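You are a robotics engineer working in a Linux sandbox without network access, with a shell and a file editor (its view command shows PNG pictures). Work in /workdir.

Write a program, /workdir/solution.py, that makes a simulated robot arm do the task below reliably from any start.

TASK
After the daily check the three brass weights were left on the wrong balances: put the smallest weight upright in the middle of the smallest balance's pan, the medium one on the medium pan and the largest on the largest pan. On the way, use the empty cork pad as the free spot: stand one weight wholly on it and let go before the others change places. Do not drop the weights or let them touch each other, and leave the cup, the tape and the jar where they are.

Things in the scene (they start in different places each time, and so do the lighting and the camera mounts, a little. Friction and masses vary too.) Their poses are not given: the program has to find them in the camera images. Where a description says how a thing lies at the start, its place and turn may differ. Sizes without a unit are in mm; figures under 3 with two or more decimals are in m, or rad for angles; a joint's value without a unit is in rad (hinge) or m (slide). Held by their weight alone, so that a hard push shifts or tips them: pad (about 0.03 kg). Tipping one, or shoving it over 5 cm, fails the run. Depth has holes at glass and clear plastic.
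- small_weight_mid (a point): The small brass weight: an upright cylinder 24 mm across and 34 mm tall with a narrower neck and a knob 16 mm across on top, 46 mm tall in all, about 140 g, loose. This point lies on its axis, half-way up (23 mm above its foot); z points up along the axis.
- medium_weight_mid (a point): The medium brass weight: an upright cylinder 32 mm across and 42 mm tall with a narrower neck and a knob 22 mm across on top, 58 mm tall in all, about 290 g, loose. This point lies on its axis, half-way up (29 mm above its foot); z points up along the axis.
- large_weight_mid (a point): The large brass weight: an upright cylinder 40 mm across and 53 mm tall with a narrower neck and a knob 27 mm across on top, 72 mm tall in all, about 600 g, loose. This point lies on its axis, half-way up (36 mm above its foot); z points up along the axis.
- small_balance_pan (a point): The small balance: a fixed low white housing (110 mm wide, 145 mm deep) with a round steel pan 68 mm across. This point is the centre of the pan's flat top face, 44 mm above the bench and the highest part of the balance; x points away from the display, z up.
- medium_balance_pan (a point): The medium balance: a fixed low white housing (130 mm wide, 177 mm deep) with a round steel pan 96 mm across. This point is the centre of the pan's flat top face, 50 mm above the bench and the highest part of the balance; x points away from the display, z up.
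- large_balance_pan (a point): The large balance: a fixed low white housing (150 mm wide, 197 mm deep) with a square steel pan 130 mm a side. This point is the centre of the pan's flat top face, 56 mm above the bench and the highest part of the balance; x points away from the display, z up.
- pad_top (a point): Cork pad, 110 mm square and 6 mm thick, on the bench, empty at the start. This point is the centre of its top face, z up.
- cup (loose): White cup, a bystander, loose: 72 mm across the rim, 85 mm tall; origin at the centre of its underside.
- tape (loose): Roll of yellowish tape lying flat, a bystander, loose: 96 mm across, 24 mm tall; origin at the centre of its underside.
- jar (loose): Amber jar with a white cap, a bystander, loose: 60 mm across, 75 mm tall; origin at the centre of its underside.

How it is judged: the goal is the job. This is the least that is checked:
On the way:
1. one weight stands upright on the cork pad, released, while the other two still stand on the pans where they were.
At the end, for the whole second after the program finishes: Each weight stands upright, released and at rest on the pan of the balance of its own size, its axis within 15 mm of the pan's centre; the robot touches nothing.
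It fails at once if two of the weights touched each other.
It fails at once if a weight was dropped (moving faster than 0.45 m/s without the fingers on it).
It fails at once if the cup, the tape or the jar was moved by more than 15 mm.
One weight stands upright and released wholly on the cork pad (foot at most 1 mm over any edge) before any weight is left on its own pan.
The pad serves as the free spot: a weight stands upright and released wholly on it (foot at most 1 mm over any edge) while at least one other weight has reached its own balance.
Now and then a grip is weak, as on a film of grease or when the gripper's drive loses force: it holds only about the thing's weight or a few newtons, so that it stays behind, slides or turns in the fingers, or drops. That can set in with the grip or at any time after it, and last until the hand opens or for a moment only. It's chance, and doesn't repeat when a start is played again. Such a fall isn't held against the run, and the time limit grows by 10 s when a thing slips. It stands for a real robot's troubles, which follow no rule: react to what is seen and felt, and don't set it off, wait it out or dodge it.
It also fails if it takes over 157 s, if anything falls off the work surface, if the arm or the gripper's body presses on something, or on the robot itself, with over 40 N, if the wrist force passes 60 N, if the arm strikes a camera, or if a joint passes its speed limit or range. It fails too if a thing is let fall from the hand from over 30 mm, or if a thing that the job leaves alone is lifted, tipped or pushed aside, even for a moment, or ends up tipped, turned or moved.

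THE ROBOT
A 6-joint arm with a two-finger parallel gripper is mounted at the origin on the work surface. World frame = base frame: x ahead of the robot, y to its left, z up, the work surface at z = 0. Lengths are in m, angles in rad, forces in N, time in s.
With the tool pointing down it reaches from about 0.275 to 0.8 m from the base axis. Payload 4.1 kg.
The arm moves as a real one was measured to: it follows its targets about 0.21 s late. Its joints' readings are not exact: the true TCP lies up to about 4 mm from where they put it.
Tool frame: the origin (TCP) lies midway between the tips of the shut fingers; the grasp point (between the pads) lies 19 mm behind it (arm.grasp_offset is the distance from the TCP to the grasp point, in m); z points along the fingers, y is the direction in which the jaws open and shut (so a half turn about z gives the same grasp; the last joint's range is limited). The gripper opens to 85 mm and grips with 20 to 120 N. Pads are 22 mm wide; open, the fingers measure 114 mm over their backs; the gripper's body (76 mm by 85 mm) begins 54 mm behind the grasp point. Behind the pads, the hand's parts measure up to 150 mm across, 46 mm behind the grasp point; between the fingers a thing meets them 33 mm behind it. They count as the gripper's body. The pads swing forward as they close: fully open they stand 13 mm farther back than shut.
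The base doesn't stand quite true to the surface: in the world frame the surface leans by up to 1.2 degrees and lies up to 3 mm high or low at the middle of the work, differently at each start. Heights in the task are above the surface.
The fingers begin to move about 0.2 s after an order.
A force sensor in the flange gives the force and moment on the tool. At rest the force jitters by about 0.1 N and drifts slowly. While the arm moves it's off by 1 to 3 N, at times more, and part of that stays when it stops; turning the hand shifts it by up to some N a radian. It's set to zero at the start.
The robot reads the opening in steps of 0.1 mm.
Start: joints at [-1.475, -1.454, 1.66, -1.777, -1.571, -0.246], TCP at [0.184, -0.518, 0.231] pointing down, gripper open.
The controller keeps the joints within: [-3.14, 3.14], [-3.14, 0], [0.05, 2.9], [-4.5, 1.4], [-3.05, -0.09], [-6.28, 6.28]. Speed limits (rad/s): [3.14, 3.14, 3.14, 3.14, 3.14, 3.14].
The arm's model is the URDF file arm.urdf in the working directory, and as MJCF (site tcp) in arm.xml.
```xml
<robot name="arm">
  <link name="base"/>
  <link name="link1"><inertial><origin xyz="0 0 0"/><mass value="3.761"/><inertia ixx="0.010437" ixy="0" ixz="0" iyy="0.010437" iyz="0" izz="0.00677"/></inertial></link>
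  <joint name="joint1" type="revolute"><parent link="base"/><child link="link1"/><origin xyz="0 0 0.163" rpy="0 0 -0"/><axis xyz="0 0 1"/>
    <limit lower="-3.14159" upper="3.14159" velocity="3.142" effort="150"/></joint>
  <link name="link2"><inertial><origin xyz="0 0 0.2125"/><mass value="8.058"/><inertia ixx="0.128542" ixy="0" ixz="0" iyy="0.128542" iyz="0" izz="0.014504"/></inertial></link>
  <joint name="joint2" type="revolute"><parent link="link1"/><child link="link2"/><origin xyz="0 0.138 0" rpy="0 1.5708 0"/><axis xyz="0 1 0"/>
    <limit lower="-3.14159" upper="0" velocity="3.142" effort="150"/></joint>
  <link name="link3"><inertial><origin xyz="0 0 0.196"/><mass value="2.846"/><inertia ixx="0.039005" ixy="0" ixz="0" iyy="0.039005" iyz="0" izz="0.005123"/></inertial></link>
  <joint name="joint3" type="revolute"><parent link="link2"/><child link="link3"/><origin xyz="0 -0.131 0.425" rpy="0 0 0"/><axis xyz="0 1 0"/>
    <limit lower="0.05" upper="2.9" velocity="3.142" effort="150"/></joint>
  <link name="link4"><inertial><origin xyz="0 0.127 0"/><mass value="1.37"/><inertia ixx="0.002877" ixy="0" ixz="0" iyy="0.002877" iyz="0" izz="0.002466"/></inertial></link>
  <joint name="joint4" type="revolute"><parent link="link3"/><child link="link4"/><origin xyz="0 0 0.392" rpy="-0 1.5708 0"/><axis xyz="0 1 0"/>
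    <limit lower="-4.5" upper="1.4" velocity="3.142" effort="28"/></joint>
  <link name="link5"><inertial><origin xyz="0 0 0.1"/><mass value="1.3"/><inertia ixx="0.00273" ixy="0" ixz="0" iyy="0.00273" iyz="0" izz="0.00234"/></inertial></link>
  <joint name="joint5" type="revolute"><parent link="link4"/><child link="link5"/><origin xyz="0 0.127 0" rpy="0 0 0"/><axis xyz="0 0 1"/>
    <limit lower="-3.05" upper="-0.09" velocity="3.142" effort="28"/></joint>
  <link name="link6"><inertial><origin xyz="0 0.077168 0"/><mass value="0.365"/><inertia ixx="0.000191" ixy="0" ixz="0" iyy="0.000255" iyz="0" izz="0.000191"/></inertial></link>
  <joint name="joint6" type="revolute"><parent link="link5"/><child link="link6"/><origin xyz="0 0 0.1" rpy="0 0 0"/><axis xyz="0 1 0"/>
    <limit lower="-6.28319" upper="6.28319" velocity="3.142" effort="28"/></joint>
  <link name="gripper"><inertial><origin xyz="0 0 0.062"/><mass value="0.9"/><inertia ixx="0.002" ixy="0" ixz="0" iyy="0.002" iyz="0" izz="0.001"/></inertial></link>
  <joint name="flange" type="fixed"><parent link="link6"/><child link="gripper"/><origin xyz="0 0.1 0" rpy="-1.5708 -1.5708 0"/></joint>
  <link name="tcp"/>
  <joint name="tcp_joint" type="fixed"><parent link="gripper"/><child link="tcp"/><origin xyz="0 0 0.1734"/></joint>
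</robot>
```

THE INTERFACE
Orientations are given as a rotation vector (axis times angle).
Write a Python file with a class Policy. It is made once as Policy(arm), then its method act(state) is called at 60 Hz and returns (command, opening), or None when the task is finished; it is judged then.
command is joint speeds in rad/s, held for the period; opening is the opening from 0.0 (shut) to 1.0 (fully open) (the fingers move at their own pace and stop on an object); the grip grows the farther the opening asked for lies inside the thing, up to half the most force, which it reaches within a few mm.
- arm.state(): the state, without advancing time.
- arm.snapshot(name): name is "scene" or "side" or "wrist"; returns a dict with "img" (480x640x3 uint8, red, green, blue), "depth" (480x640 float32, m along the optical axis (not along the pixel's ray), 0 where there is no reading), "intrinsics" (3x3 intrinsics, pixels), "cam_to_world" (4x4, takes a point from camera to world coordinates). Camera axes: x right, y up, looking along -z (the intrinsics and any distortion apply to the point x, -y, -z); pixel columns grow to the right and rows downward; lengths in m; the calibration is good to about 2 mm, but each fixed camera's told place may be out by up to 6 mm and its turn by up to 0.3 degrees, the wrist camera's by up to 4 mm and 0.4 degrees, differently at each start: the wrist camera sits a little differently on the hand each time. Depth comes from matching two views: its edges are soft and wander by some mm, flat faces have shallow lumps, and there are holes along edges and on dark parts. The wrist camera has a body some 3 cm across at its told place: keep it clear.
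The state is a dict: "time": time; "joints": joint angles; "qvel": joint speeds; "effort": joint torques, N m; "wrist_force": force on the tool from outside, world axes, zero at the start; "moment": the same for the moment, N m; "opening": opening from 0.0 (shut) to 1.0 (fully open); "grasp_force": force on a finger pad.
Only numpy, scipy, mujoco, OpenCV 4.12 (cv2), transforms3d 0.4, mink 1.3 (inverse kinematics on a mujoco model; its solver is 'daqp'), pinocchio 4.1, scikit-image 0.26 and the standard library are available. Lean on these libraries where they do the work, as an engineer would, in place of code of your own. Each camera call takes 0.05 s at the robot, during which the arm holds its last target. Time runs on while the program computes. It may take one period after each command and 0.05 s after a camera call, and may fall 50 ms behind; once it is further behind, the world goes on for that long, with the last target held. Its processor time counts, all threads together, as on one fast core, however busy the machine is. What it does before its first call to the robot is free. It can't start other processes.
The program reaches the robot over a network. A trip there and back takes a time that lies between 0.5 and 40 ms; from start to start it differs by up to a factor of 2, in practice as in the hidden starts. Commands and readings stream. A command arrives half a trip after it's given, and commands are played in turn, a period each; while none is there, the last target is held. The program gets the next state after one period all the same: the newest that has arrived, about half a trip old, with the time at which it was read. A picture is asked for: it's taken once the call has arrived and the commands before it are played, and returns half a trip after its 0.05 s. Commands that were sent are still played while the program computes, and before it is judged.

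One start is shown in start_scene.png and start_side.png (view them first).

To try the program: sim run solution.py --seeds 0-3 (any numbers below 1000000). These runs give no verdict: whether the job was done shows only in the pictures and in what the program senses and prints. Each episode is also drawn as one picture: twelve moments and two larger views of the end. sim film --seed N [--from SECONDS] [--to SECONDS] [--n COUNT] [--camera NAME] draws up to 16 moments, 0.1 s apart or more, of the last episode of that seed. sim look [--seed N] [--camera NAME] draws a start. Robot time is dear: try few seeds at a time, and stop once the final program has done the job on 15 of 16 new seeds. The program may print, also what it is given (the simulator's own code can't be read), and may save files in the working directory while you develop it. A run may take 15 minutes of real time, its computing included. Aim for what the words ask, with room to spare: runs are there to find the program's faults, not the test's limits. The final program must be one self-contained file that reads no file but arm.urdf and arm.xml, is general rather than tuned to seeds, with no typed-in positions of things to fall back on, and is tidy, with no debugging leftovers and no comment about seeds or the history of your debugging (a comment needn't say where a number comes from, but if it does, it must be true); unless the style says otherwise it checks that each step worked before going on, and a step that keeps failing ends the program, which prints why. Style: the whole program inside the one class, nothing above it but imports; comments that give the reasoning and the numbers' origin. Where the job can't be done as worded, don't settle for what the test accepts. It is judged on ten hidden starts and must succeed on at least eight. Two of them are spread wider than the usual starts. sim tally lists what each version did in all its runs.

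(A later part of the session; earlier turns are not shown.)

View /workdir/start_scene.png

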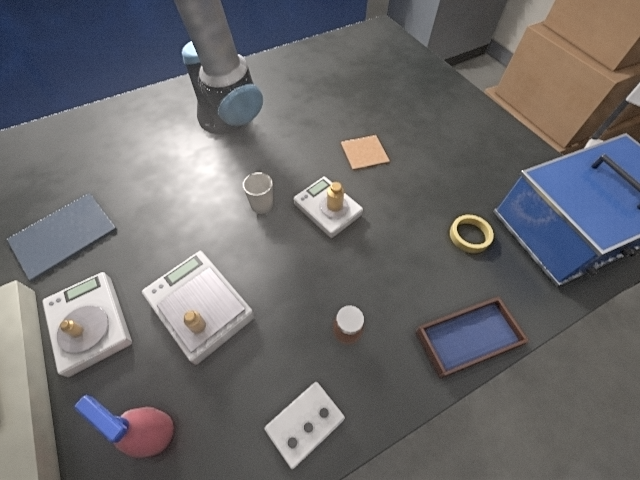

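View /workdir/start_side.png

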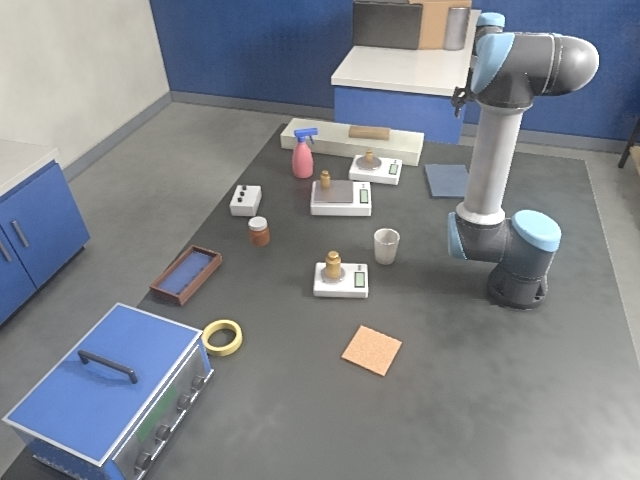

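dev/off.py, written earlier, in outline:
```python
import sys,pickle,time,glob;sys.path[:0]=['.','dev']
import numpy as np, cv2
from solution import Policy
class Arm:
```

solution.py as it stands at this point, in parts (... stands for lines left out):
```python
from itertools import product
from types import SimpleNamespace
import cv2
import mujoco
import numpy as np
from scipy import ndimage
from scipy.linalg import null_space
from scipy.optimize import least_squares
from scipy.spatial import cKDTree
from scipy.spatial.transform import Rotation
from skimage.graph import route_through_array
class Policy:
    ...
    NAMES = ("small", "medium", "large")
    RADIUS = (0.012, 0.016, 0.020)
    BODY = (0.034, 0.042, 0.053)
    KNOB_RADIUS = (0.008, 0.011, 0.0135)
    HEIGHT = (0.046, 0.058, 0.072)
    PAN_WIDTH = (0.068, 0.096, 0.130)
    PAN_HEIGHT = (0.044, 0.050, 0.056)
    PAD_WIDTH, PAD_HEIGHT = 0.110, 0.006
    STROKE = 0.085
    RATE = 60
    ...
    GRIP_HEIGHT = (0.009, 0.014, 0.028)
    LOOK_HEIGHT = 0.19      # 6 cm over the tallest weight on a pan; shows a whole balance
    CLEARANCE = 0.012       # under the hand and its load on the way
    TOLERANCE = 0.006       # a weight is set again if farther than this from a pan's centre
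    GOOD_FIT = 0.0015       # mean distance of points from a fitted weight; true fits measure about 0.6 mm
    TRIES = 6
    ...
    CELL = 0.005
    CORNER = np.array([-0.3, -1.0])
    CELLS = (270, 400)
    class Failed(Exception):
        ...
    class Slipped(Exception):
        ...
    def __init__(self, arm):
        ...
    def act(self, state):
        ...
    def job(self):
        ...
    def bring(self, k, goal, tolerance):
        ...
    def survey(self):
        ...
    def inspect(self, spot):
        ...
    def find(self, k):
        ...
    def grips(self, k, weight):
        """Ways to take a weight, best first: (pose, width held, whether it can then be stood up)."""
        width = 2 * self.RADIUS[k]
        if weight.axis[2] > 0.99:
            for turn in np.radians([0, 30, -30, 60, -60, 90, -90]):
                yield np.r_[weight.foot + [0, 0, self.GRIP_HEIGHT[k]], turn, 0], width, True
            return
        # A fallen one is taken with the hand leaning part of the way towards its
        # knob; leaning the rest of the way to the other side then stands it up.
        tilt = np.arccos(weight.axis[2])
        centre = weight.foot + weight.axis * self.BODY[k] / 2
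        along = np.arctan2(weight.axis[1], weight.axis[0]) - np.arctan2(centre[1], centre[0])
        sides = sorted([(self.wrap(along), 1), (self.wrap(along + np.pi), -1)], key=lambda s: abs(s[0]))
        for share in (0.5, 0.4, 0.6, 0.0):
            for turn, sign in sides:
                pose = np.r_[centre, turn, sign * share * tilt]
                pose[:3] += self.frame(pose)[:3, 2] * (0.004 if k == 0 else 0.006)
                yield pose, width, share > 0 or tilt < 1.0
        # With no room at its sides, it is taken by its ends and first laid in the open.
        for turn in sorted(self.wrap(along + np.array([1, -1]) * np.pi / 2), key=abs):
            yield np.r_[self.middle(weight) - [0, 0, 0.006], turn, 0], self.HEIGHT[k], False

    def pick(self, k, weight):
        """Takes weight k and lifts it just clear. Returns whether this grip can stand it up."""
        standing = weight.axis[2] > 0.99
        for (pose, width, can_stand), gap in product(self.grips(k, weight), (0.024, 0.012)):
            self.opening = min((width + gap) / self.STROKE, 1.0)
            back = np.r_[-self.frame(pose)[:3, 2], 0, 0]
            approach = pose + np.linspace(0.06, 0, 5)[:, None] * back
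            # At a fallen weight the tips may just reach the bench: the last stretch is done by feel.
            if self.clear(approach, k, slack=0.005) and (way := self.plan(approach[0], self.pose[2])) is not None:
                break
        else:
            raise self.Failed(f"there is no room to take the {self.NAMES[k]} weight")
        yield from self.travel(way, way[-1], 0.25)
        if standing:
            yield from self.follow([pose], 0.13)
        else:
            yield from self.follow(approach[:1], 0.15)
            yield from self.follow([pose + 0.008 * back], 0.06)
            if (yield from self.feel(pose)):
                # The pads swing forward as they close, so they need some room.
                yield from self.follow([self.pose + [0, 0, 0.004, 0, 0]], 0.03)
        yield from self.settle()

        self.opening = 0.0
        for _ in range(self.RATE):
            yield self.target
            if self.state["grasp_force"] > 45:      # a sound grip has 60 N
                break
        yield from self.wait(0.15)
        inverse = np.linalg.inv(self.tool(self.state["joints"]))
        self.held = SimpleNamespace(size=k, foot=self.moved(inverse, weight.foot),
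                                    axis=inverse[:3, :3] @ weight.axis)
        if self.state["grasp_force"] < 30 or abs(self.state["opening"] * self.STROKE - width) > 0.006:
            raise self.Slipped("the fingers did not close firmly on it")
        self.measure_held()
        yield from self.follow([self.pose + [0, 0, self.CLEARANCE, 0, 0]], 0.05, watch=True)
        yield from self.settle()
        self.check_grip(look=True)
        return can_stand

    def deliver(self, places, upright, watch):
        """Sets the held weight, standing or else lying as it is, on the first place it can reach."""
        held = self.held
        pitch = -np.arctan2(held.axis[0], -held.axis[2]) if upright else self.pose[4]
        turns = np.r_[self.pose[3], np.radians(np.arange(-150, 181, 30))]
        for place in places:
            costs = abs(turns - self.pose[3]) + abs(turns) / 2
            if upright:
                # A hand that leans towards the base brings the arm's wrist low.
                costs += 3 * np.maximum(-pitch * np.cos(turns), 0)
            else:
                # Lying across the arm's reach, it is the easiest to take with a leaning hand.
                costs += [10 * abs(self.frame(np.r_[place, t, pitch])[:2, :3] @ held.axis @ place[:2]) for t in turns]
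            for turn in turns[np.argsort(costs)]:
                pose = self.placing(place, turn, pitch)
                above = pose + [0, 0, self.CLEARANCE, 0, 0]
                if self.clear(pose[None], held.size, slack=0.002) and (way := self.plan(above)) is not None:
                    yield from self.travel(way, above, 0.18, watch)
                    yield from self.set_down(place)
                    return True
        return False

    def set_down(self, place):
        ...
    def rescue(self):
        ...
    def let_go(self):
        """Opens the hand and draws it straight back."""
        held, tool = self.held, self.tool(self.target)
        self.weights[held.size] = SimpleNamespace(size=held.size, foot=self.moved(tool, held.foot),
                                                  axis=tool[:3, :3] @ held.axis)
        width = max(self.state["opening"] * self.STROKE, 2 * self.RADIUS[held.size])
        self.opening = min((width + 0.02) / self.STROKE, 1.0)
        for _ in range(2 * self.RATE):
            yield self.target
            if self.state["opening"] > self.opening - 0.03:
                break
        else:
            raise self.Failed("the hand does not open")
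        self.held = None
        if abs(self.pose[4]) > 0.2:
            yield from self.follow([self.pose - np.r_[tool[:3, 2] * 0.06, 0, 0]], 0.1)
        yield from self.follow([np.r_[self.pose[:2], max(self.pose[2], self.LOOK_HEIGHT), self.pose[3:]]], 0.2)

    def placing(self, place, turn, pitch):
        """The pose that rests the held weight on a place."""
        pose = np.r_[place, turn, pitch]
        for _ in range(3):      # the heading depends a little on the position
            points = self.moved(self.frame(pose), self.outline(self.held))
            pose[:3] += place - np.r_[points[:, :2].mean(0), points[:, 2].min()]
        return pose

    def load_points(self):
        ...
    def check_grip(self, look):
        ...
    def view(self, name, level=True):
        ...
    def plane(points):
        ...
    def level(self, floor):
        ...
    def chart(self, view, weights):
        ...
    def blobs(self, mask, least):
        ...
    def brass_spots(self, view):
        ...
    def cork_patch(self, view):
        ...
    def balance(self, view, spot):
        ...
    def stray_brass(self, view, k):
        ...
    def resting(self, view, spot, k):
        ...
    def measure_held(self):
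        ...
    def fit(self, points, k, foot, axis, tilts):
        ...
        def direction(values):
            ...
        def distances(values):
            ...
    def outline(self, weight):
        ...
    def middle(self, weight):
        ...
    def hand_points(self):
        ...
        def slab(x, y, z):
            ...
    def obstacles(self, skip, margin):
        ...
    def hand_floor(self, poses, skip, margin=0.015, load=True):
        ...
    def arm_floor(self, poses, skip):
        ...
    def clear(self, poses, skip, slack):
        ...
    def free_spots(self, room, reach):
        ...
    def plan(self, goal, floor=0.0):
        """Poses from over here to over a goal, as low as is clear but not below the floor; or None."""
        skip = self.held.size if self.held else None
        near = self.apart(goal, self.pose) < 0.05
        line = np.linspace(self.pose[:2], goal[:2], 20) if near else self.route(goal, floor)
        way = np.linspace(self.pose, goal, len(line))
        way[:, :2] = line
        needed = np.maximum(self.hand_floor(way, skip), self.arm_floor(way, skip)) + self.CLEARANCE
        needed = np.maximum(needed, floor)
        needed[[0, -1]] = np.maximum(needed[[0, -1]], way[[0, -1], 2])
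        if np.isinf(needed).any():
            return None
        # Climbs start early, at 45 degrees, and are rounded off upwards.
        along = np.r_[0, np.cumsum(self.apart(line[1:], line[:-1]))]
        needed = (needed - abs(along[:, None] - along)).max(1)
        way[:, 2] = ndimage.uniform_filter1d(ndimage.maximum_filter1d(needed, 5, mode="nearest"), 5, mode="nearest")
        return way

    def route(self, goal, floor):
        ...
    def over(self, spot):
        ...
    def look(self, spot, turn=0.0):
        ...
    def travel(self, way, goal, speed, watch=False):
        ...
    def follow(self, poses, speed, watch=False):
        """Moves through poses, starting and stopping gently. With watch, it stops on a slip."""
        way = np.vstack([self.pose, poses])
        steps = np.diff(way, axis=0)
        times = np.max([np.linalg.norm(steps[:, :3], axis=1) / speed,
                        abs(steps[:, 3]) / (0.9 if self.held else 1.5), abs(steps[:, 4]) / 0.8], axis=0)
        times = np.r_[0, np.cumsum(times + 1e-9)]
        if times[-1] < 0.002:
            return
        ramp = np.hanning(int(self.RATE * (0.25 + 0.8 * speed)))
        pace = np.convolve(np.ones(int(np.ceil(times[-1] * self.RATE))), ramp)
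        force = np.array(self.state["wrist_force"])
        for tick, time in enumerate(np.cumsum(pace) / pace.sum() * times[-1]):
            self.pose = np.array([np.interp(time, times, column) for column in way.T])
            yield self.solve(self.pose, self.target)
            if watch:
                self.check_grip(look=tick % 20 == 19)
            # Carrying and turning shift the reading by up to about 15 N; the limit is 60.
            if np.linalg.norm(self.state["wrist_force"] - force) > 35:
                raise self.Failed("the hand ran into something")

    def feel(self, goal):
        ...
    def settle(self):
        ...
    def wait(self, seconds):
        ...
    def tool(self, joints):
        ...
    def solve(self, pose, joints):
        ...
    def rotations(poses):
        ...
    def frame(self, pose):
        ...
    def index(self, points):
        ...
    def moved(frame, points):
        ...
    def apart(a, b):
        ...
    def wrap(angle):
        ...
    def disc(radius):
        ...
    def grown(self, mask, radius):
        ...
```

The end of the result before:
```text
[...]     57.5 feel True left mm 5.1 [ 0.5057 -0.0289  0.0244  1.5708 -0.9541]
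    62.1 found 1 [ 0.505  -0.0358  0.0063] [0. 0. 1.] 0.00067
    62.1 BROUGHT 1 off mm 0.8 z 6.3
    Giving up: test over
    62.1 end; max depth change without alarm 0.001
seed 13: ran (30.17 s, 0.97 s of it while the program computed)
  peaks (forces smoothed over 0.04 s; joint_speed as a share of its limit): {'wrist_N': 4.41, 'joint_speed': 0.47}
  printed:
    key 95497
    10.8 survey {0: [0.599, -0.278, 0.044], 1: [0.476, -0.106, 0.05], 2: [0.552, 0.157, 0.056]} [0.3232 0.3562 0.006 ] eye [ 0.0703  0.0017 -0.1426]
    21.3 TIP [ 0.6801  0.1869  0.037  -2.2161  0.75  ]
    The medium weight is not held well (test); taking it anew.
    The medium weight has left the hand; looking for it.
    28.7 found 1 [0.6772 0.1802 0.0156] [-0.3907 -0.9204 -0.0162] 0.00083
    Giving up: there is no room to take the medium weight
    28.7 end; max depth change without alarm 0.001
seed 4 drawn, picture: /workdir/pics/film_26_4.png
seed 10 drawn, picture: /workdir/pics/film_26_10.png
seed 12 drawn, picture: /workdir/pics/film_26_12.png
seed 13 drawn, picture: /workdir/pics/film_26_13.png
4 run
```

```bash
cd /workdir; python3 - <<'E'
s=open('solution.py').read()
def between(a,b,new):
    global s
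    i=s.index(a); j=s.index(b,i); s=s[:i]+new+s[j:]
def rep(a,b):
    global s
    assert s.count(a)==1,a
    s=s.replace(a,b)
between("        # Climbs start early","        way[:, 2] = ndimage.uniform",'''        # Climbs start early, at 45 degrees if there is the length for it, and are rounded off upwards.
        along = np.r_[0, np.cumsum(np.linalg.norm(np.diff(way, axis=0) * [1, 1, 0, 0.05, 0.05], axis=1))]
        slope = max(1.0, abs(needed[-1] - needed[0]) / (along[-1] + 1e-6))
        needed = (needed - slope * abs(along[:, None] - along)).max(1)
''')
rep("self.plan(approach[0], self.pose[2])","self.plan(approach[0])")
rep('''            back = np.r_[-self.frame(pose)[:3, 2], 0, 0]
            approach = pose + np.linspace(0.06, 0, 5)[:, None] * back
''','''            approach = self.approach(pose)
''')
rep("[pose + 0.008 * back]","approach[-2:-1]")
rep("self.clear(pose[None], held.size, slack=0.002) and (way := self.plan(above)) is not None:","self.clear(self.approach(pose), held.size, slack=0.002) \\\n                        and (way := self.plan(above)) is not None:")
between("        if abs(self.pose[4]) > 0.2:\n            yield from self.follow([self.pose - np","    def placing",'''        if abs(self.pose[4]) > 0.2:
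            yield from self.follow(self.approach(self.pose)[:1], 0.1)
        yield from self.follow([np.r_[self.pose[:2], max(self.pose[2], self.LOOK_HEIGHT), self.pose[3], 0]], 0.2)

    def approach(self, pose):
        """The last 6 cm to a pose, along the fingers."""
        return pose - np.outer([0.06, 0.04, 0.02, 0.008, 0], np.r_[self.frame(pose)[:3, 2], 0, 0])

''')
rep('''        yield from self.travel(way, way[-1], 0.25)
        if standing:
            yield from self.follow([pose], 0.13)
        else:
            yield from self.follow(approach[:1], 0.15)
''','''        yield from self.travel(way, approach[0], 0.2)
        if standing:
            yield from self.follow([pose], 0.1)
        else:
''')
open('solution.py','w').write(s)
E
cat > dev/plan.py <<'E'
import sys,pickle,glob;sys.path[:0]=['.','dev']
from off import *
from types import SimpleNamespace as S
from collections import Counter
from scipy import ndimage
class P(Policy):
    def measure_held(s):
        h=s.held;h.error=0;h.force=60;h.opening=s.state['opening']
    def check_grip(s,look):pass
    def feel(s,g):
        yield from s.follow([g],.02); return s.held is not None
    def pick(s,k,w):
        s.k=k;return (yield from super().pick(k,w))
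    def find(s,k):
        yield from s.look(s.weights[k].foot); s.n+=1; s.trace.append(round(s.weights[k].axis[2],1)); return s.weights[k]
    def view(s,*a,**k): return None
    def grips(s,k,w):
        for g in super().grips(k,w): s.w=g[1]; yield g
def trial(d,k,foot,axis,goal):
    p=P(None);l=d['snaps'][-1];p.map=d['map'].copy();p.eye=l['eye'];p.bench=l['bench'];p.pans=d['pans'];p.n=0;p.trace=[];p.w=.03
    p.weights={j:S(size=j,foot=d['pans'][j],axis=np.array([0,0,1.])) for j in range(3)}
    p.weights[k]=S(size=k,foot=foot,axis=axis)
    p.pose=np.r_[p.over(foot),.19,0,0];q=q0.copy()
    for t in np.linspace([.184,-.518,.231,0,0],p.pose,20): q=p.solve(t,q)
    p.target=q;st=dict(joints=q,qvel=np.zeros(6),wrist_force=np.zeros(3),opening=1,grasp_force=60);p.state=st
    n=0;vm=0
    try:
        for q in p.bring(k,goal,.008):
            vm=max(vm,abs(q-p.target).max()*60);p.target=q;st['joints']=q;st['opening']=p.opening if p.opening else p.w/.085;n+=1
    except p.Failed as e: return str(e)[:28],n/60,vm,p.trace
    return 'ok%d'%(p.n-1),n/60,vm,p.trace
def work(f):
    out=[]
    try:d=pickle.load(open(f,'rb'))
    except Exception: return out
    rng=np.random.default_rng(int(f[-9:-4]));p=P(None)
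    while len(out)<14:
        k=rng.integers(3);r=rng.uniform(.33,.78);a=rng.uniform(-.8,.85);h=rng.uniform(-3.14,3.14)
        ax=np.array([np.cos(h),np.sin(h),0]);mid=np.array([r*np.cos(a),r*np.sin(a),0])
        z=d['map'][p.index(mid)]; z=z if z>.02 else 0
        w=S(size=k,foot=mid+[0,0,z+p.RADIUS[k]]-ax*p.HEIGHT[k]/2,axis=ax);o=p.outline(w)
        if z>.06 or (abs(d['map'][p.index(o)]-z)>.005).any() or min(p.apart(mid,d['pans'][j]) for j in range(3) if j!=k)<.1: continue
        res=trial(d,k,w.foot,ax,d['pans'][k]);out.append((f[-9:-4],k,mid.round(3),round(r,2),round(p.wrap(h-a),2))+res)
    return out
if __name__=='__main__':
    from multiprocessing import Pool
    R=sum(Pool(4).map(work,sorted(glob.glob('data/run_*'))[:12]),[])
    print(Counter(r[5] for r in R), 'vmax',max(r[7] for r in R),'tmax',max(r[6] for r in R))
    for r in R:
        if r[5] not in('ok1','ok2') or r[7]>2.2:print(r)
E
export OMP_NUM_THREADS=1 OPENBLAS_NUM_THREADS=1; time python3 dev/plan.py
```

View /workdir/pics/film_26_13.png

```text
The large weight is not held well (the fingers did not close firmly on it); taking it anew.
The large weight is not held well (the fingers did not close firmly on it); taking it anew.
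The large weight is not held well (the fingers did not close firmly on it); taking it anew.
The large weight is not held well (the fingers did not close firmly on it); taking it anew.
The large weight is not held well (the fingers did not close firmly on it); taking it anew.
The large weight is not held well (the fingers did not close firmly on it); taking it anew.
The small weight is not held well (the fingers did not close firmly on it); taking it anew.
The small weight is not held well (the fingers did not close firmly on it); taking it anew.
The small weight is not held well (the fingers did not close firmly on it); taking it anew.
The small weight is not held well (the fingers did not close firmly on it); taking it anew.
The small weight is not held well (the fingers did not close firmly on it); taking it anew.
The small weight is not held well (the fingers did not close firmly on it); taking it anew.
The small weight is not held well (the fingers did not close firmly on it); taking it anew.
The small weight is not held well (the fingers did not close firmly on it); taking it anew.
The small weight is not held well (the fingers did not close firmly on it); taking it anew.
The small weight is not held well (the fingers did not close firmly on it); taking it anew.
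The small weight is not held well (the fingers did not close firmly on it); taking it anew.
The small weight is not held well (the fingers did not close firmly on it); taking it anew.
The large weight is not held well (the fingers did not close firmly on it); taking it anew.
The large weight is not held well (the fingers did not close firmly on it); taking it anew.
The large weight is not held well (the fingers did not close firmly on it); taking it anew.
The large weight is not held well (the fingers did not close firmly on it); taking it anew.
The large weight is not held well (the fingers did not close firmly on it); taking it anew.
The large weight is not held well (the fingers did not close firmly on it); taking it anew.
The small weight is not held well (the fingers did not close firmly on it); taking it anew.
The small weight is not held well (the fingers did not close firmly on it); taking it anew.
The small weight is not held well (the fingers did not close firmly on it); taking it anew.
The small weight is not held well (the fingers did not close firmly on it); taking it anew.
The small weight is not held well (the fingers did not close firmly on it); taking it anew.
The small weight is not held well (the fingers did not close firmly on it); taking it anew.
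The small weight is not held well (the fingers did not close firmly on it); taking it anew.
The small weight is not held well (the fingers did not close firmly on it); taking it anew.
The small weight is not held well (the fingers did not close firmly on it); taking it anew.
The small weight is not held well (the fingers did not close firmly on it); taking it anew.
The small weight is not held well (the fingers did not close firmly on it); taking it anew.
The small weight is not held well (the fingers did not close firmly on it); taking it anew.
The small weight is not held well (the fingers did not close firmly on it); taking it anew.
The small weight is not held well (the fingers did not close firmly on it); taking it anew.
The small weight is not held well (the fingers did not close firmly on it); taking it anew.
The small weight is not held well (the fingers did not close firmly on it); taking it anew.
The small weight is not held well (the fingers did not close firmly on it); taking it anew.
The small weight is not held well (the fingers did not close firmly on it); taking it anew.
The large weight is not held well (the fingers did not close firmly on it); taking it anew.
The large weight is not held well (the fingers did not close firmly on it); taking it anew.
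The large weight is not held well (the fingers did not close firmly on it); taking it anew.
The large weight is not held well (the fingers did not close firmly on it); taking it anew.
The large weight is not held well (the fingers did not close firmly on it); taking it anew.
The large weight is not held well (the fingers did not close firmly on it); taking it anew.
The small weight is not held well (the fingers did not close firmly on it); taking it anew.
The small weight is not held well (the fingers did not close firmly on it); taking it anew.
The small weight is not held well (the fingers did not close firmly on it); taking it anew.
The small weight is not held well (the fingers did not close firmly on it); taking it anew.
The small weight is not held well (the fingers did not close firmly on it); taking it anew.
The small weight is not held well (the fingers did not close firmly on it); taking it anew.
The small weight is not held well (the fingers did not close firmly on it); taking it anew.
The small weight is not held well (the fingers did not close firmly on it); taking it anew.
The small weight is not held well (the fingers did not close firmly on it); taking it anew.
The small weight is not held well (the fingers did not close firmly on it); taking it anew.
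The small weight is not held well (the fingers did not close firmly on it); taking it anew.
The small weight is not held well (the fingers did not close firmly on it); taking it anew.
The small weight is not held well (the fingers did not close firmly on it); taking it anew.
The small weight is not held well (the fingers did not close firmly on it); taking it anew.
The small weight is not held well (the fingers did not close firmly on it); taking it anew.
The small weight is not held well (the fingers did not close firmly on it); taking it anew.
The small weight is not held well (the fingers did not close firmly on it); taking it anew.
The small weight is not held well (the fingers did not close firmly on it); taking it anew.
The small weight is not held well (the fingers did not close firmly on it); taking it anew.
The small weight is not held well (the fingers did not close firmly on it); taking it anew.
The small weight is not held well (the fingers did not close firmly on it); taking it anew.
The small weight is not held well (the fingers did not close firmly on it); taking it anew.
The small weight is not held well (the fingers did not close firmly on it); taking it anew.
The small weight is not held well (the fingers did not close firmly on it); taking it anew.
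The medium weight is not held well (the fingers did not close firmly on it); taking it anew.
The medium weight is not held well (the fingers did not close firmly on it); taking it anew.
The medium weight is not held well (the fingers did not close firmly on it); taking it anew.
The medium weight is not held well (the fingers did not close firmly on it); taking it anew.
The medium weight is not held well (the fingers did not close firmly on it); taking it anew.
The medium weight is not held well (the fingers did not close firmly on it); taking it anew.
The large weight is not held well (the fingers did not close firmly on it); taking it anew.
The large weight is not held well (the fingers did not close firmly on it); taking it anew.
The large weight is not held well (the fingers did not close firmly on it); taking it anew.
The large weight is not held well (the fingers did not close firmly on it); taking it anew.
The large weight is not held well (the fingers did not close firmly on it); taking it anew.
The large weight is not held well (the fingers did not close firmly on it); taking it anew.
The large weight is not held well (the fingers did not close firmly on it); taking it anew.
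The large weight is not held well (the fingers did not close firmly on it); taking it anew.
The large weight is not held well (the fingers did not close firmly on it); taking it anew.
The large weight is not held well (the fingers did not close firmly on it); taking it anew.
The large weight is not held well (the fingers did not close firmly on it); taking it anew.The small weight is not held well (the fingers did not close firmly on it); taking it anew.
The small weight is not held well (the fingers did not close firmly on it); taking it anew.
The small weight is not held well (the fingers did not close firmly on it); taking it anew.
The small weight is not held well (the fingers did not close firmly on it); taking it anew.
The small weight is not held well (the fingers did not close firmly on it); taking it anew.
The small weight is not held well (the fingers did not close firmly on it); taking it anew.
The medium weight is not held well (the fingers did not close firmly on it); taking it anew.
The medium weight is not held well (the fingers did not close firmly on it); taking it anew.
The medium weight is not held well (the fingers did not close firmly on it); taking it anew.
The medium weight is not held well (the fingers did not close firmly on it); taking it anew.
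The medium weight is not held well (the fingers did not close firmly on it); taking it anew.
The medium weight is not held well (the fingers did not close firmly on it); taking it anew.
The large weight is not held well (the fingers did not close firmly on it); taking it anew.
The large weight is not held well (the fingers did not close firmly on it); taking it anew.
The large weight is not held well (the fingers did not close firmly on it); taking it anew.
The large weight is not held well (the fingers did not close firmly on it); taking it anew.
The large weight is not held well (the fingers did not close firmly on it); taking it anew.
The large weight is not held well (the fingers did not close firmly on it); taking it anew.
The medium weight is not held well (the fingers did not close firmly on it); taking it anew.
The medium weight is not held well (the fingers did not close firmly on it); taking it anew.
The medium weight is not held well (the fingers did not close firmly on it); taking it anew.
The medium weight is not held well (the fingers did not close firmly on it); taking it anew.
The medium weight is not held well (the fingers did not close firmly on it); taking it anew.
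The medium weight is not held well (the fingers did not close firmly on it); taking it anew.
The large weight is not held well (the fingers did not close firmly on it); taking it anew.
The large weight is not held well (the fingers did not close firmly on it); taking it anew.
The large weight is not held well (the fingers did not close firmly on it); taking it anew.
The large weight is not held well (the fingers did not close firmly on it); taking it anew.
The large weight is not held well (the fingers did not close firmly on it); taking it anew.
The large weight is not held well (the fingers did not close firmly on it); taking it anew.
The large weight is not held well (the fingers did not close firmly on it); taking it anew.
The large weight is not held well (the fingers did not close firmly on it); taking it anew.
The large weight is not held well (the fingers did not close firmly on it); taking it anew.
The large weight is not held well (the fingers did not close firmly on it); taking it anew.
The large weight is not held well (the fingers did not close firmly on it); taking it anew.
The large weight is not held well (the fingers did not close firmly on it); taking it anew.
The large weight is not held well (the fingers did not close firmly on it); taking it anew.
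The large weight is not held well (the fingers did not close firmly on it); taking it anew.
The large weight is not held well (the fingers did not close firmly on it); taking it anew.
The large weight is not held well (the fingers did not close firmly on it); taking it anew.
The large weight is not held well (the fingers did not close firmly on it); taking it anew.
The large weight is not held well (the fingers did not close firmly on it); taking it anew.
The medium weight is not held well (the fingers did not close firmly on it); taking it anew.
The medium weight is not held well (the fingers did not close firmly on it); taking it anew.
The medium weight is not held well (the fingers did not close firmly on it); taking it anew.
The medium weight is not held well (the fingers did not close firmly on it); taking it anew.
The medium weight is not held well (the fingers did not close firmly on it); taking it anew.
The medium weight is not held well (the fingers did not close firmly on it); taking it anew.
The medium weight is not held well (the fingers did not close firmly on it); taking it anew.
The medium weight is not held well (the fingers did not close firmly on it); taking it anew.
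The medium weight is not held well (the fingers did not close firmly on it); taking it anew.
The medium weight is not held well (the fingers did not close firmly on it); taking it anew.
The medium weight is not held well (the fingers did not close firmly on it); taking it anew.
The medium weight is not held well (the fingers did not close firmly on it); taking it anew.
The medium weight is not held well (the fingers did not close firmly on it); taking it anew.
The medium weight is not held well (the fingers did not close firmly on it); taking it anew.
The medium weight is not held well (the fingers did not close firmly on it); taking it anew.
The medium weight is not held well (the fingers did not close firmly on it); taking it anew.
The medium weight is not held well (the fingers did not close firmly on it); taking it anew.
The medium weight is not held well (the fingers did not close firmly on it); taking it anew.
The medium weight is not held well (the fingers did not close firmly on it); taking it anew.
The medium weight is not held well (the fingers did not close firmly on it); taking it anew.
The medium weight is not held well (the fingers did not close firmly on it); taking it anew.
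The medium weight is not held well (the fingers did not close firmly on it); taking it anew.
The medium weight is not held well (the fingers did not close firmly on it); taking it anew.
The medium weight is not held well (the fingers did not close firmly on it); taking it anew.
The small weight is not held well (the fingers did not close firmly on it); taking it anew.
The small weight is not held well (the fingers did not close firmly on it); taking it anew.
The small weight is not held well (the fingers did not close firmly on it); taking it anew.
The small weight is not held well (the fingers did not close firmly on it); taking it anew.
The small weight is not held well (the fingers did not close firmly on it); taking it anew.
The small weight is not held well (the fingers did not close firmly on it); taking it anew.
The small weight is not held well (the fingers did not close firmly on it); taking it anew.
The small weight is not held well (the fingers did not close firmly on it); taking it anew.
< truncated lines 163-977 >
...float64(0.0), np.float64(0.0), np.float64(0.0), np.float64(0.0)])
('93539', np.int64(1), array([0.478, 0.461, 0.   ]), 0.66, 0.46, 'the medium weight is not in ', 46.3, np.float64(1.4612827291754504), [np.float64(0.0), np.float64(0.0), np.float64(0.0), np.float64(0.0), np.float64(-0.0), np.float64(-0.0), np.float64(-0.0)])
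('93539', np.int64(2), array([0.5  , 0.501, 0.   ]), 0.71, 2.62, 'the large weight is not in p', 46.2, np.float64(1.700999883095733), [np.float64(0.0), np.float64(0.0), np.float64(0.0), np.float64(0.0), np.float64(0.0), np.float64(0.0), np.float64(0.0)])
('93686', np.int64(2), array([ 0.37 , -0.202,  0.   ]), 0.42, -2.25, 'the large weight is not in p', 47.6, np.float64(1.972728743840828), [np.float64(0.0), np.float64(-0.0), np.float64(0.0), np.float64(0.0), np.float64(0.0), np.float64(0.0), np.float64(0.0)])
('93686', np.int64(1), array([ 0.4 , -0.25,  0.  ]), 0.47, 2.46, 'the medium weight is not in ', 47.4, np.float64(2.171646966982088), [np.float64(0.0), np.float64(0.0), np.float64(-0.0), np.float64(-0.0), np.float64(-0.0), np.float64(-0.0), np.float64(-0.0)])
('93686', np.int64(0), array([ 0.687, -0.122,  0.   ]), 0.7, -2.9, 'the small weight is not in p', 36.3, np.float64(0.8336366616585378), [np.float64(0.0), np.float64(0.0), np.float64(-0.0), np.float64(-0.0), np.float64(-0.0), np.float64(-0.0), np.float64(-0.0)])
('93686', np.int64(2), array([0.579, 0.329, 0.   ]), 0.67, 0.24, 'the large weight is not in p', 59.4, np.float64(1.7308273645944316), [np.float64(0.0), np.float64(0.0), np.float64(-0.0), np.float64(-0.0), np.float64(-0.0), np.float64(0.0), np.float64(-0.0)])
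('93686', np.int64(2), array([0.291, 0.308, 0.   ]), 0.42, 2.17, 'the large weight is not in p', 48.1, np.float64(1.7118171036333063), [np.float64(0.0), np.float64(-0.0), np.float64(-0.0), np.float64(0.0), np.float64(0.0), np.float64(0.0), np.float64(0.0)])
('93686', np.int64(2), array([0.513, 0.452, 0.   ]), 0.68, -1.49, 'the large weight is not in p', 50.3, np.float64(1.4795217315727016), [np.float64(0.0), np.float64(-0.0), np.float64(0.0), np.float64(0.0), np.float64(0.0), np.float64(0.0), np.float64(0.0)])
('93686', np.int64(1), array([0.467, 0.082, 0.   ]), 0.47, 0.5, 'there is no room to take the', 0.2, 0, [np.float64(0.0)])
('93686', np.int64(0), array([0.405, 0.248, 0.   ]), 0.47, 2.92, 'the small weight is not in p', 45.2, np.float64(2.7915926652842415), [np.float64(0.0), np.float64(-0.0), np.float64(0.0), np.float64(-0.0), np.float64(-0.0), np.float64(0.0), np.float64(-0.0)])
('93686', np.int64(1), array([ 0.386, -0.281,  0.   ]), 0.48, -1.39, 'the medium weight is not in ', 50.4, np.float64(1.4942534969145749), [np.float64(0.0), np.float64(0.0), np.float64(0.0), np.float64(-0.0), np.float64(0.0), np.float64(0.0), np.float64(0.0)])
('93686', np.int64(1), array([0.5  , 0.135, 0.   ]), 0.52, 3.03, 'the medium weight is not in ', 35.6, np.float64(0.5328601896699414), [np.float64(0.0), np.float64(-0.0), np.float64(-0.0), np.float64(-0.0), np.float64(-0.0), np.float64(-0.0), np.float64(-0.0)])
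('93686', np.int64(0), array([0.614, 0.438, 0.   ]), 0.75, 1.08, 'the small weight is not in p', 54.8, np.float64(2.104551311256815), [np.float64(0.0), np.float64(0.0), np.float64(0.0), np.float64(0.0), np.float64(0.0), np.float64(0.0), np.float64(0.0)])
('93686', np.int64(0), array([ 0.476, -0.23 ,  0.   ]), 0.53, 1.97, 'the small weight is not in p', 46.3, np.float64(1.8492760723266954), [np.float64(0.0), np.float64(0.0), np.float64(0.0), np.float64(0.0), np.float64(0.0), np.float64(0.0), np.float64(0.0)])
('93686', np.int64(0), array([ 0.37 , -0.045,  0.   ]), 0.37, -1.17, 'the small weight is not in p', 51.63333333333333, np.float64(1.5029138565785116), [np.float64(0.0), np.float64(0.0), np.float64(0.0), np.float64(0.0), np.float64(0.0), np.float64(0.0), np.float64(0.0)])
('93686', np.int64(1), array([ 0.714, -0.218,  0.   ]), 0.75, 1.12, 'the medium weight is not in ', 55.0, np.float64(2.254341415534129), [np.float64(0.0), np.float64(0.0), np.float64(0.0), np.float64(0.0), np.float64(0.0), np.float64(0.0), np.float64(0.0)])
('93866', np.int64(0), array([ 0.515, -0.09 ,  0.   ]), 0.52, 1.58, 'the small weight is not in p', 51.2, np.float64(2.233133140331973), [np.float64(0.0), np.float64(0.0), np.float64(0.0), np.float64(0.0), np.float64(0.0), np.float64(0.0), np.float64(-0.0)])
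('93866', np.int64(2), array([ 0.313, -0.299,  0.   ]), 0.43, 1.5, 'the large weight is not in p', 51.1, np.float64(1.4773033551320314), [np.float64(0.0), np.float64(0.0), np.float64(0.0), np.float64(0.0), np.float64(-0.0), np.float64(0.0), np.float64(-0.0)])
('93866', np.int64(0), array([ 0.356, -0.151,  0.   ]), 0.39, -0.33, 'the small weight is not in p', 46.2, np.float64(1.2027103343473766), [np.float64(0.0), np.float64(0.0), np.float64(0.0), np.float64(-0.0), np.float64(0.0), np.float64(0.0), np.float64(0.0)])
('93866', np.int64(0), array([0.502, 0.525, 0.   ]), 0.73, 0.67, 'the small weight is not in p', 44.3, np.float64(1.4554082490817732), [np.float64(0.0), np.float64(0.0), np.float64(0.0), np.float64(0.0), np.float64(0.0), np.float64(0.0), np.float64(0.0)])
('93866', np.int64(2), array([ 0.382, -0.104,  0.   ]), 0.4, -1.93, 'the large weight is not in p', 49.4, np.float64(2.225937013517485), [np.float64(0.0), np.float64(-0.0), np.float64(0.0), np.float64(0.0), np.float64(0.0), np.float64(0.0), np.float64(-0.0)])
('93866', np.int64(1), array([0.44 , 0.249, 0.   ]), 0.51, 0.7, 'the medium weight is not in ', 38.3, np.float64(1.4544588256925794), [np.float64(0.0), np.float64(-0.0), np.float64(-0.0), np.float64(-0.0), np.float64(0.0), np.float64(0.0), np.float64(0.0)])
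('93866', np.int64(1), array([0.307, 0.298, 0.   ]), 0.43, 1.81, 'the medium weight is not in ', 49.6, np.float64(2.0833078092215684), [np.float64(0.0), np.float64(-0.0), np.float64(-0.0), np.float64(0.0), np.float64(0.0), np.float64(-0.0), np.float64(-0.0)])
('93866', np.int64(0), array([0.501, 0.209, 0.   ]), 0.54, -0.1, 'the small weight is not in p', 42.6, np.float64(0.8193898535929645), [np.float64(0.0), np.float64(-0.0), np.float64(-0.0), np.float64(-0.0), np.float64(0.0), np.float64(0.0), np.float64(0.0)])
('93866', np.int64(1), array([ 0.397, -0.08 ,  0.   ]), 0.4, 2.89, 'the medium weight is not in ', 36.1, np.float64(0.7662267326725924), [np.float64(0.0), np.float64(0.0), np.float64(0.0), np.float64(0.0), np.float64(-0.0), np.float64(-0.0), np.float64(-0.0)])
('93866', np.int64(2), array([ 0.39 , -0.113,  0.   ]), 0.41, 0.21, 'the large weight is not in p', 45.3, np.float64(0.8360563379749664), [np.float64(0.0), np.float64(0.0), np.float64(-0.0), np.float64(-0.0), np.float64(-0.0), np.float64(-0.0), np.float64(-0.0)])
('93866', np.int64(1), array([ 0.258, -0.239,  0.   ]), 0.35, 2.8, 'the medium weight is not in ', 36.6, np.float64(0.9964389432804566), [np.float64(0.0), np.float64(-0.0), np.float64(-0.0), np.float64(-0.0), np.float64(-0.0), np.float64(-0.0), np.float64(-0.0)])
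('93866', np.int64(2), array([0.315, 0.222, 0.   ]), 0.39, -3.06, 'the large weight is not in p', 35.3, np.float64(0.72534839784133), [np.float64(0.0), np.float64(0.0), np.float64(0.0), np.float64(0.0), np.float64(0.0), np.float64(0.0), np.float64(0.0)])
('93866', np.int64(0), array([0.462, 0.235, 0.   ]), 0.52, -1.68, 'the small weight is not in p', 50.6, np.float64(2.274772380478125), [np.float64(0.0), np.float64(0.0), np.float64(0.0), np.float64(-0.0), np.float64(0.0), np.float64(-0.0), np.float64(-0.0)])
('93866', np.int64(2), array([0.664, 0.267, 0.   ]), 0.72, 1.39, 'the large weight is not in p', 48.916666666666664, np.float64(1.4743544373839068), [np.float64(0.0), np.float64(-0.0), np.float64(-0.0), np.float64(-0.0), np.float64(-0.0), np.float64(-0.0), np.float64(-0.0)])
('93950', np.int64(0), array([ 0.658, -0.079,  0.   ]), 0.66, 3.05, 'the small weight is not in p', 42.4, np.float64(1.8817471160545818), [np.float64(0.0), np.float64(0.0), np.float64(0.0), np.float64(0.0), np.float64(0.0), np.float64(0.0), np.float64(-0.0)])
('93950', np.int64(2), array([0.355, 0.167, 0.   ]), 0.39, 2.53, 'the large weight is not in p', 44.4, np.float64(2.3178198441534104), [np.float64(0.0), np.float64(-0.0), np.float64(-0.0), np.float64(0.0), np.float64(0.0), np.float64(-0.0), np.float64(-0.0)])
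('93950', np.int64(2), array([0.39 , 0.147, 0.   ]), 0.42, 2.76, 'the large weight is not in p', 43.4, np.float64(2.3873895060895656), [np.float64(0.0), np.float64(0.0), np.float64(-0.0), np.float64(0.0), np.float64(0.0), np.float64(0.0), np.float64(0.0)])
('93950', np.int64(2), array([ 0.501, -0.075,  0.   ]), 0.51, -2.43, 'the large weight is not in p', 45.2, np.float64(1.5366357683038068), [np.float64(0.0), np.float64(-0.0), np.float64(-0.0), np.float64(-0.0), np.float64(0.0), np.float64(0.0), np.float64(0.0)])
('93950', np.int64(1), array([ 0.366, -0.331,  0.   ]), 0.49, 0.11, 'the medium weight is not in ', 45.4, np.float64(0.8267099812961032), [np.float64(0.0), np.float64(0.0), np.float64(-0.0), np.float64(-0.0), np.float64(0.0), np.float64(0.0), np.float64(-0.0)])
('93950', np.int64(2), array([ 0.623, -0.447,  0.   ]), 0.77, -1.65, 'the large weight is not in p', 50.3, np.float64(2.146567955240748), [np.float64(0.0), np.float64(-0.0), np.float64(-0.0), np.float64(0.0), np.float64(0.0), np.float64(0.0), np.float64(0.0)])
('93950', np.int64(2), array([0.646, 0.148, 0.   ]), 0.66, -1.55, 'the large weight is not in p', 50.9, np.float64(1.494390195219224), [np.float64(0.0), np.float64(0.0), np.float64(0.0), np.float64(0.0), np.float64(0.0), np.float64(0.0), np.float64(0.0)])
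('93950', np.int64(0), array([0.733, 0.266, 0.   ]), 0.78, 1.93, 'the small weight is not in p', 47.5, np.float64(1.6986577875111997), [np.float64(0.0), np.float64(0.0), np.float64(0.0), np.float64(0.0), np.float64(0.0), np.float64(0.0), np.float64(0.0)])
('93950', np.int64(1), array([0.369, 0.147, 0.   ]), 0.4, -0.9, 'the medium weight is not in ', 39.3, np.float64(1.5118750603230673), [np.float64(0.0), np.float64(0.0), np.float64(0.0), np.float64(0.0), np.float64(0.0), np.float64(0.0), np.float64(0.0)])
('93950', np.int64(2), array([ 0.627, -0.383,  0.   ]), 0.74, -1.67, 'the large weight is not in p', 50.4, np.float64(2.178589768565744), [np.float64(0.0), np.float64(-0.0), np.float64(-0.0), np.float64(-0.0), np.float64(-0.0), np.float64(-0.0), np.float64(-0.0)])
('93950', np.int64(2), array([0.465, 0.47 , 0.   ]), 0.66, -1.55, 'the large weight is not in p', 47.6, np.float64(1.4900455236407995), [np.float64(0.0), np.float64(-0.0), np.float64(-0.0), np.float64(-0.0), np.float64(-0.0), np.float64(-0.0), np.float64(-0.0)])
('93950', np.int64(0), array([0.439, 0.054, 0.   ]), 0.44, -0.18, 'there is no room to take the', 0.2, 0, [np.float64(0.0)])
('93950', np.int64(2), array([ 0.299, -0.299,  0.   ]), 0.42, -0.25, 'the large weight is not in p', 45.78333333333333, np.float64(0.9988560301294946), [np.float64(0.0), np.float64(0.0), np.float64(0.0), np.float64(-0.0), np.float64(-0.0), np.float64(-0.0), np.float64(-0.0)])
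('93950', np.int64(0), array([ 0.701, -0.254,  0.   ]), 0.75, 2.31, 'the small weight is not in p', 45.0, np.float64(1.71153461622632), [np.float64(0.0), np.float64(0.0), np.float64(0.0), np.float64(0.0), np.float64(0.0), np.float64(-0.0), np.float64(-0.0)])
('94701', np.int64(1), array([0.618, 0.229, 0.   ]), 0.66, 1.61, 'the medium weight is not in ', 51.0, np.float64(2.0904933146025373), [np.float64(0.0), np.float64(-0.0), np.float64(0.0), np.float64(0.0), np.float64(0.0), np.float64(-0.0), np.float64(-0.0)])
('94701', np.int64(2), array([ 0.302, -0.206,  0.   ]), 0.37, 2.24, 'the large weight is not in p', 47.9, np.float64(2.2332086522184635), [np.float64(0.0), np.float64(-0.0), np.float64(-0.0), np.float64(-0.0), np.float64(0.0), np.float64(0.0), np.float64(0.0)])
('94701', np.int64(1), array([ 0.503, -0.085,  0.   ]), 0.51, 0.25, 'the medium weight is not in ', 45.5, np.float64(0.8039970946217068), [np.float64(0.0), np.float64(0.0), np.float64(0.0), np.float64(0.0), np.float64(0.0), np.float64(0.0), np.float64(-0.0)])
('94701', np.int64(0), array([ 0.487, -0.092,  0.   ]), 0.5, -0.81, 'the small weight is not in p', 48.0, np.float64(1.523804351038072), [np.float64(0.0), np.float64(0.0), np.float64(0.0), np.float64(0.0), np.float64(0.0), np.float64(0.0), np.float64(0.0)])
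('94701', np.int64(0), array([ 0.443, -0.041,  0.   ]), 0.45, -1.12, 'the small weight is not in p', 48.8, np.float64(1.5082257012026545), [np.float64(0.0), np.float64(-0.0), np.float64(-0.0), np.float64(-0.0), np.float64(-0.0), np.float64(0.0), np.float64(0.0)])
('94701', np.int64(0), array([ 0.449, -0.137,  0.   ]), 0.47, 2.11, 'the small weight is not in p', 49.4, np.float64(1.494154272306405), [np.float64(0.0), np.float64(0.0), np.float64(0.0), np.float64(0.0), np.float64(0.0), np.float64(-0.0), np.float64(-0.0)])
('94701', np.int64(1), array([ 0.723, -0.255,  0.   ]), 0.77, -1.66, 'the medium weight is not in ', 43.7, np.float64(1.4962688357837362), [np.float64(0.0), np.float64(0.0), np.float64(-0.0), np.float64(-0.0), np.float64(-0.0), np.float64(-0.0), np.float64(-0.0)])
('94701', np.int64(1), array([0.567, 0.28 , 0.   ]), 0.63, 1.53, 'the medium weight is not in ', 51.4, np.float64(2.1405968250783225), [np.float64(0.0), np.float64(0.0), np.float64(0.0), np.float64(0.0), np.float64(0.0), np.float64(0.0), np.float64(0.0)])
('94701', np.int64(0), array([0.338, 0.215, 0.   ]), 0.4, -0.22, 'the small weight is not in p', 45.8, np.float64(0.9261963490072861), [np.float64(0.0), np.float64(0.0), np.float64(0.0), np.float64(0.0), np.float64(0.0), np.float64(0.0), np.float64(0.0)])
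('94701', np.int64(2), array([0.705, 0.105, 0.   ]), 0.71, 2.15, 'the large weight is not in p', 46.36666666666667, np.float64(1.5615778927570023), [np.float64(0.0), np.float64(-0.0), np.float64(-0.0), np.float64(-0.0), np.float64(-0.0), np.float64(-0.0), np.float64(-0.0)])
('94701', np.int64(1), array([0.32 , 0.102, 0.   ]), 0.34, -0.78, 'the medium weight is not in ', 44.8, np.float64(1.5511216945057327), [np.float64(0.0), np.float64(0.0), np.float64(0.0), np.float64(0.0), np.float64(0.0), np.float64(0.0), np.float64(0.0)])
('94701', np.int64(2), array([ 0.499, -0.05 ,  0.   ]), 0.5, 2.53, 'the large weight is not in p', 44.8, np.float64(1.938596361100382), [np.float64(0.0), np.float64(-0.0), np.float64(0.0), np.float64(0.0), np.float64(-0.0), np.float64(-0.0), np.float64(-0.0)])
('94701', np.int64(0), array([ 0.593, -0.394,  0.   ]), 0.71, 2.56, 'the small weight is not in p', 47.1, np.float64(1.673149538979688), [np.float64(0.0), np.float64(-0.0), np.float64(0.0), np.float64(0.0), np.float64(-0.0), np.float64(0.0), np.float64(-0.0)])
('94701', np.int64(0), array([ 0.449, -0.068,  0.   ]), 0.45, 2.85, 'the small weight is not in p', 36.5, np.float64(0.9018987801344164), [np.float64(0.0), np.float64(-0.0), np.float64(-0.0), np.float64(-0.0), np.float64(-0.0), np.float64(-0.0), np.float64(-0.0)])

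real	1m6.877s
user	3m49.479s
sys	0m7.596s
```

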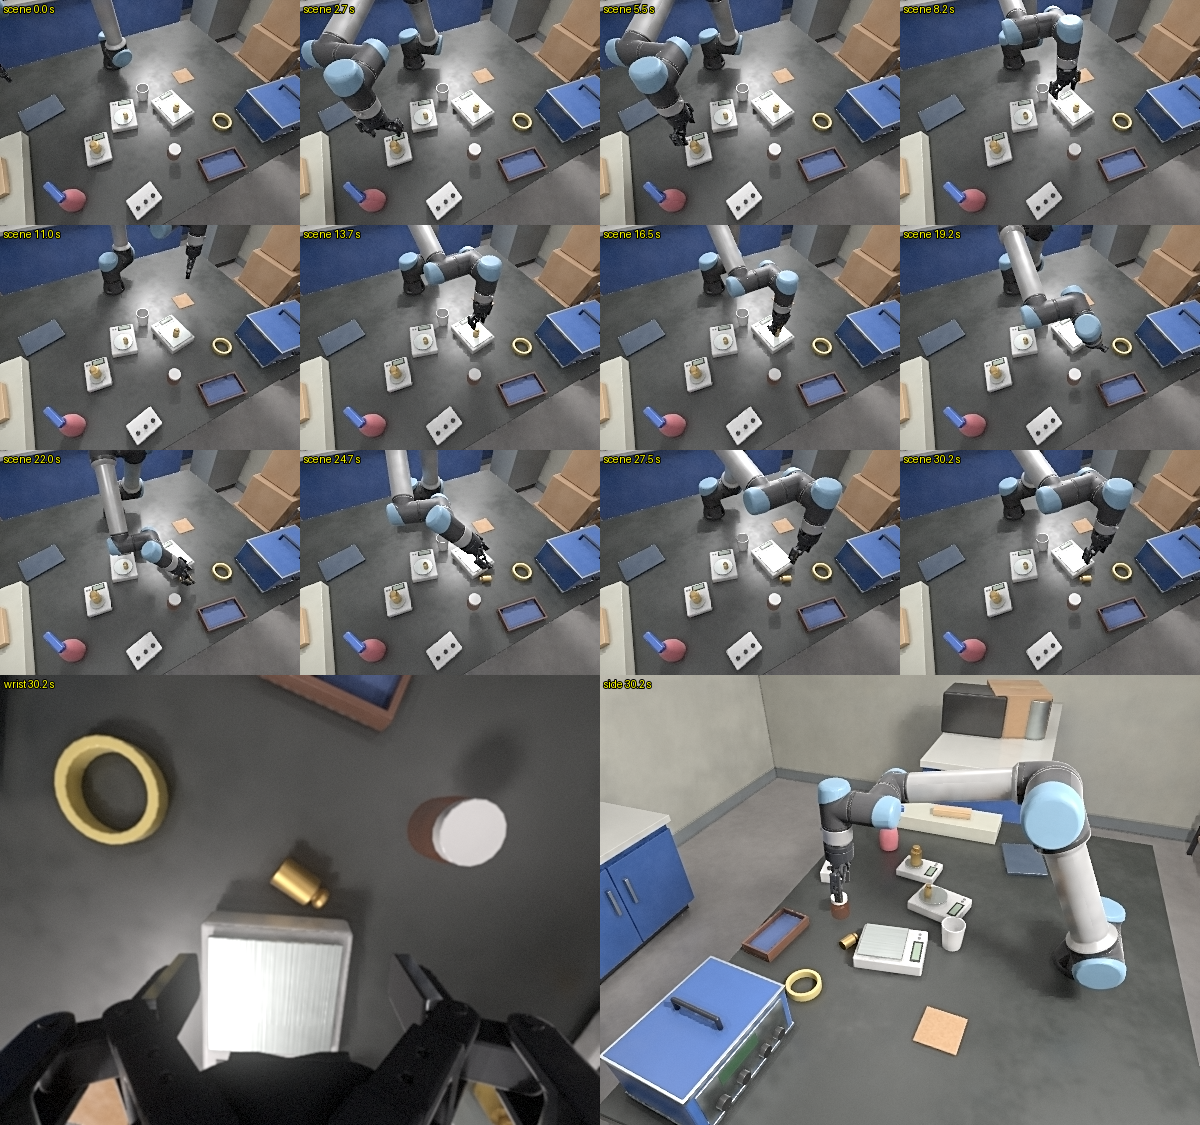

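```bash
cd /workdir; python3 - <<'E'
s=open('solution.py').read()
def between(a,b,new):
    global s
    i=s.index(a); j=s.index(b,i); s=s[:i]+new+s[j:]
def rep(a,b):
    global s
    assert s.count(a)==1,a
    s=s.replace(a,b)
between("        for share in (0.5, 0.4, 0.6, 0.0)","    def pick(",'''        for share, (turn, sign) in product((0.5, 0.4, 0.6), sides):
            pose = np.r_[centre, turn, sign * share * tilt]
            pose[:3] += self.frame(pose)[:3, 2] * (0.004 if k == 0 else 0.006)
            yield pose, width, True
        # With no room to lean, it is taken from above, by its sides or else by its
        # ends, off-centre if need be, and first laid in the open.
        for shift, (turn, _) in product((0, -0.25, 0.25, -0.5, 0.5), sides):
            yield np.r_[centre + weight.axis * shift * self.BODY[k] - [0, 0, 0.006], turn, 0], width, tilt < 0.9
        across = np.cross(weight.axis, [0, 0, 1]) * self.KNOB_RADIUS[k]
        for shift, turn in product((0, -0.8, 0.8), self.wrap(along + np.array([1, -1]) * np.pi / 2)):
            yield np.r_[self.middle(weight) + across * shift - [0, 0, 0.004], turn, 0], self.HEIGHT[k], False

''')
rep("(0.024, 0.012))","(0.024, 0.010))")
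rep("abs(steps[:, 3]) / (0.9 if self.held else 1.5),","abs(steps[:, 3]) / turning,")
rep("        times = np.max([","        turning = 0.9 if self.held or abs(way[:, 4]).max() > 0.2 else 1.5\n        times = np.max([")
open('solution.py','w').write(s)
s=open('dev/plan.py').read()
s=s.replace("        for g in super().grips(k,w): s.w=g[1]; yield g","        s.G=list(super().grips(k,w)); return s.G")
s=s.replace("st['opening']=p.opening if p.opening else p.w/.085","st['opening']=p.opening if p.opening else min(p.G,key=lambda g:abs(g[0]-p.pose).max())[1]/.085")
s=s.replace("s.trace.append(round(s.weights[k].axis[2],1))","s.trace.append(int(round(s.weights[k].axis[2])))")
open('dev/plan.py','w').write(s)
E
export OMP_NUM_THREADS=1 OPENBLAS_NUM_THREADS=1; time python3 dev/plan.py | head -50
```

```text
Counter({'ok1': 109, 'ok2': 30, 'the medium weight is not in ': 6, 'the small weight is not in p': 5, 'there is no room to take the': 3, 'the large weight is not in p': 1}) vmax 2.553906239199888 tmax 62.4
('91841', np.int64(2), array([0.44 , 0.299, 0.   ]), 0.53, 0.15, 'the large weight is not in p', 60.55, np.float64(1.498835217794774), [0, 0, 0, 0, 0, 0, 0])
('92549', np.int64(0), array([0.359, 0.06 , 0.   ]), 0.36, -0.43, 'there is no room to take the', 0.2, 0, [0])
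('92549', np.int64(0), array([0.32 , 0.257, 0.   ]), 0.41, 1.86, 'the small weight is not in p', 60.516666666666666, np.float64(1.4975396901748983), [0, 0, 0, 0, 0, 0, 0])
('92549', np.int64(0), array([0.536, 0.242, 0.   ]), 0.59, 1.74, 'the small weight is not in p', 60.516666666666666, np.float64(1.4972002787190974), [0, 0, 0, 0, 0, 0, 0])
('92549', np.int64(0), array([0.339, 0.139, 0.   ]), 0.37, -2.27, 'ok1', 13.7, np.float64(2.2465765886160183), [0, 1])
('92862', np.int64(1), array([0.666, 0.05 , 0.   ]), 0.67, 0.22, 'the medium weight is not in ', 56.71666666666667, np.float64(1.5055671927942575), [0, 0, 0, 0, 0, 0, 0])
('92862', np.int64(1), array([0.394, 0.108, 0.   ]), 0.41, -0.7, 'the medium weight is not in ', 60.166666666666664, np.float64(1.5008451924367328), [0, 0, 0, 0, 0, 0, 0])
('93452', np.int64(0), array([0.404, 0.247, 0.   ]), 0.47, 0.02, 'the small weight is not in p', 61.11666666666667, np.float64(1.4972933326528959), [0, 0, 0, 0, 0, 0, 0])
('93539', np.int64(0), array([ 0.369, -0.068,  0.   ]), 0.37, -2.35, 'the small weight is not in p', 50.833333333333336, np.float64(1.3434005767976709), [0, 0, 0, 0, 0, 0, 0])
('93686', np.int64(1), array([0.467, 0.082, 0.   ]), 0.47, 0.5, 'there is no room to take the', 0.2, 0, [0])
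('93686', np.int64(0), array([0.405, 0.248, 0.   ]), 0.47, 2.92, 'ok1', 15.166666666666666, np.float64(2.553906239199888), [0, 1])
('93686', np.int64(1), array([0.5  , 0.135, 0.   ]), 0.52, 3.03, 'the medium weight is not in ', 62.4, np.float64(1.4968266599964108), [0, 0, 0, 0, 0, 0, 0])
('93866', np.int64(1), array([0.44 , 0.249, 0.   ]), 0.51, 0.7, 'the medium weight is not in ', 58.25, np.float64(1.4992191703008162), [0, 0, 0, 0, 0, 0, 0])
('93866', np.int64(1), array([ 0.397, -0.08 ,  0.   ]), 0.4, 2.89, 'the medium weight is not in ', 60.63333333333333, np.float64(1.4993041159908715), [0, 0, 0, 0, 0, 0, 0])
('93950', np.int64(1), array([0.369, 0.147, 0.   ]), 0.4, -0.9, 'the medium weight is not in ', 59.96666666666667, np.float64(1.5087206529414854), [0, 0, 0, 0, 0, 0, 0])
('93950', np.int64(0), array([0.439, 0.054, 0.   ]), 0.44, -0.18, 'there is no room to take the', 0.2, 0, [0])
('94701', np.int64(0), array([ 0.449, -0.068,  0.   ]), 0.45, 2.85, 'the small weight is not in p', 60.71666666666667, np.float64(1.495538571014301), [0, 0, 0, 0, 0, 0, 0])

real	0m30.613s
user	1m44.829s
sys	0m3.863s
```

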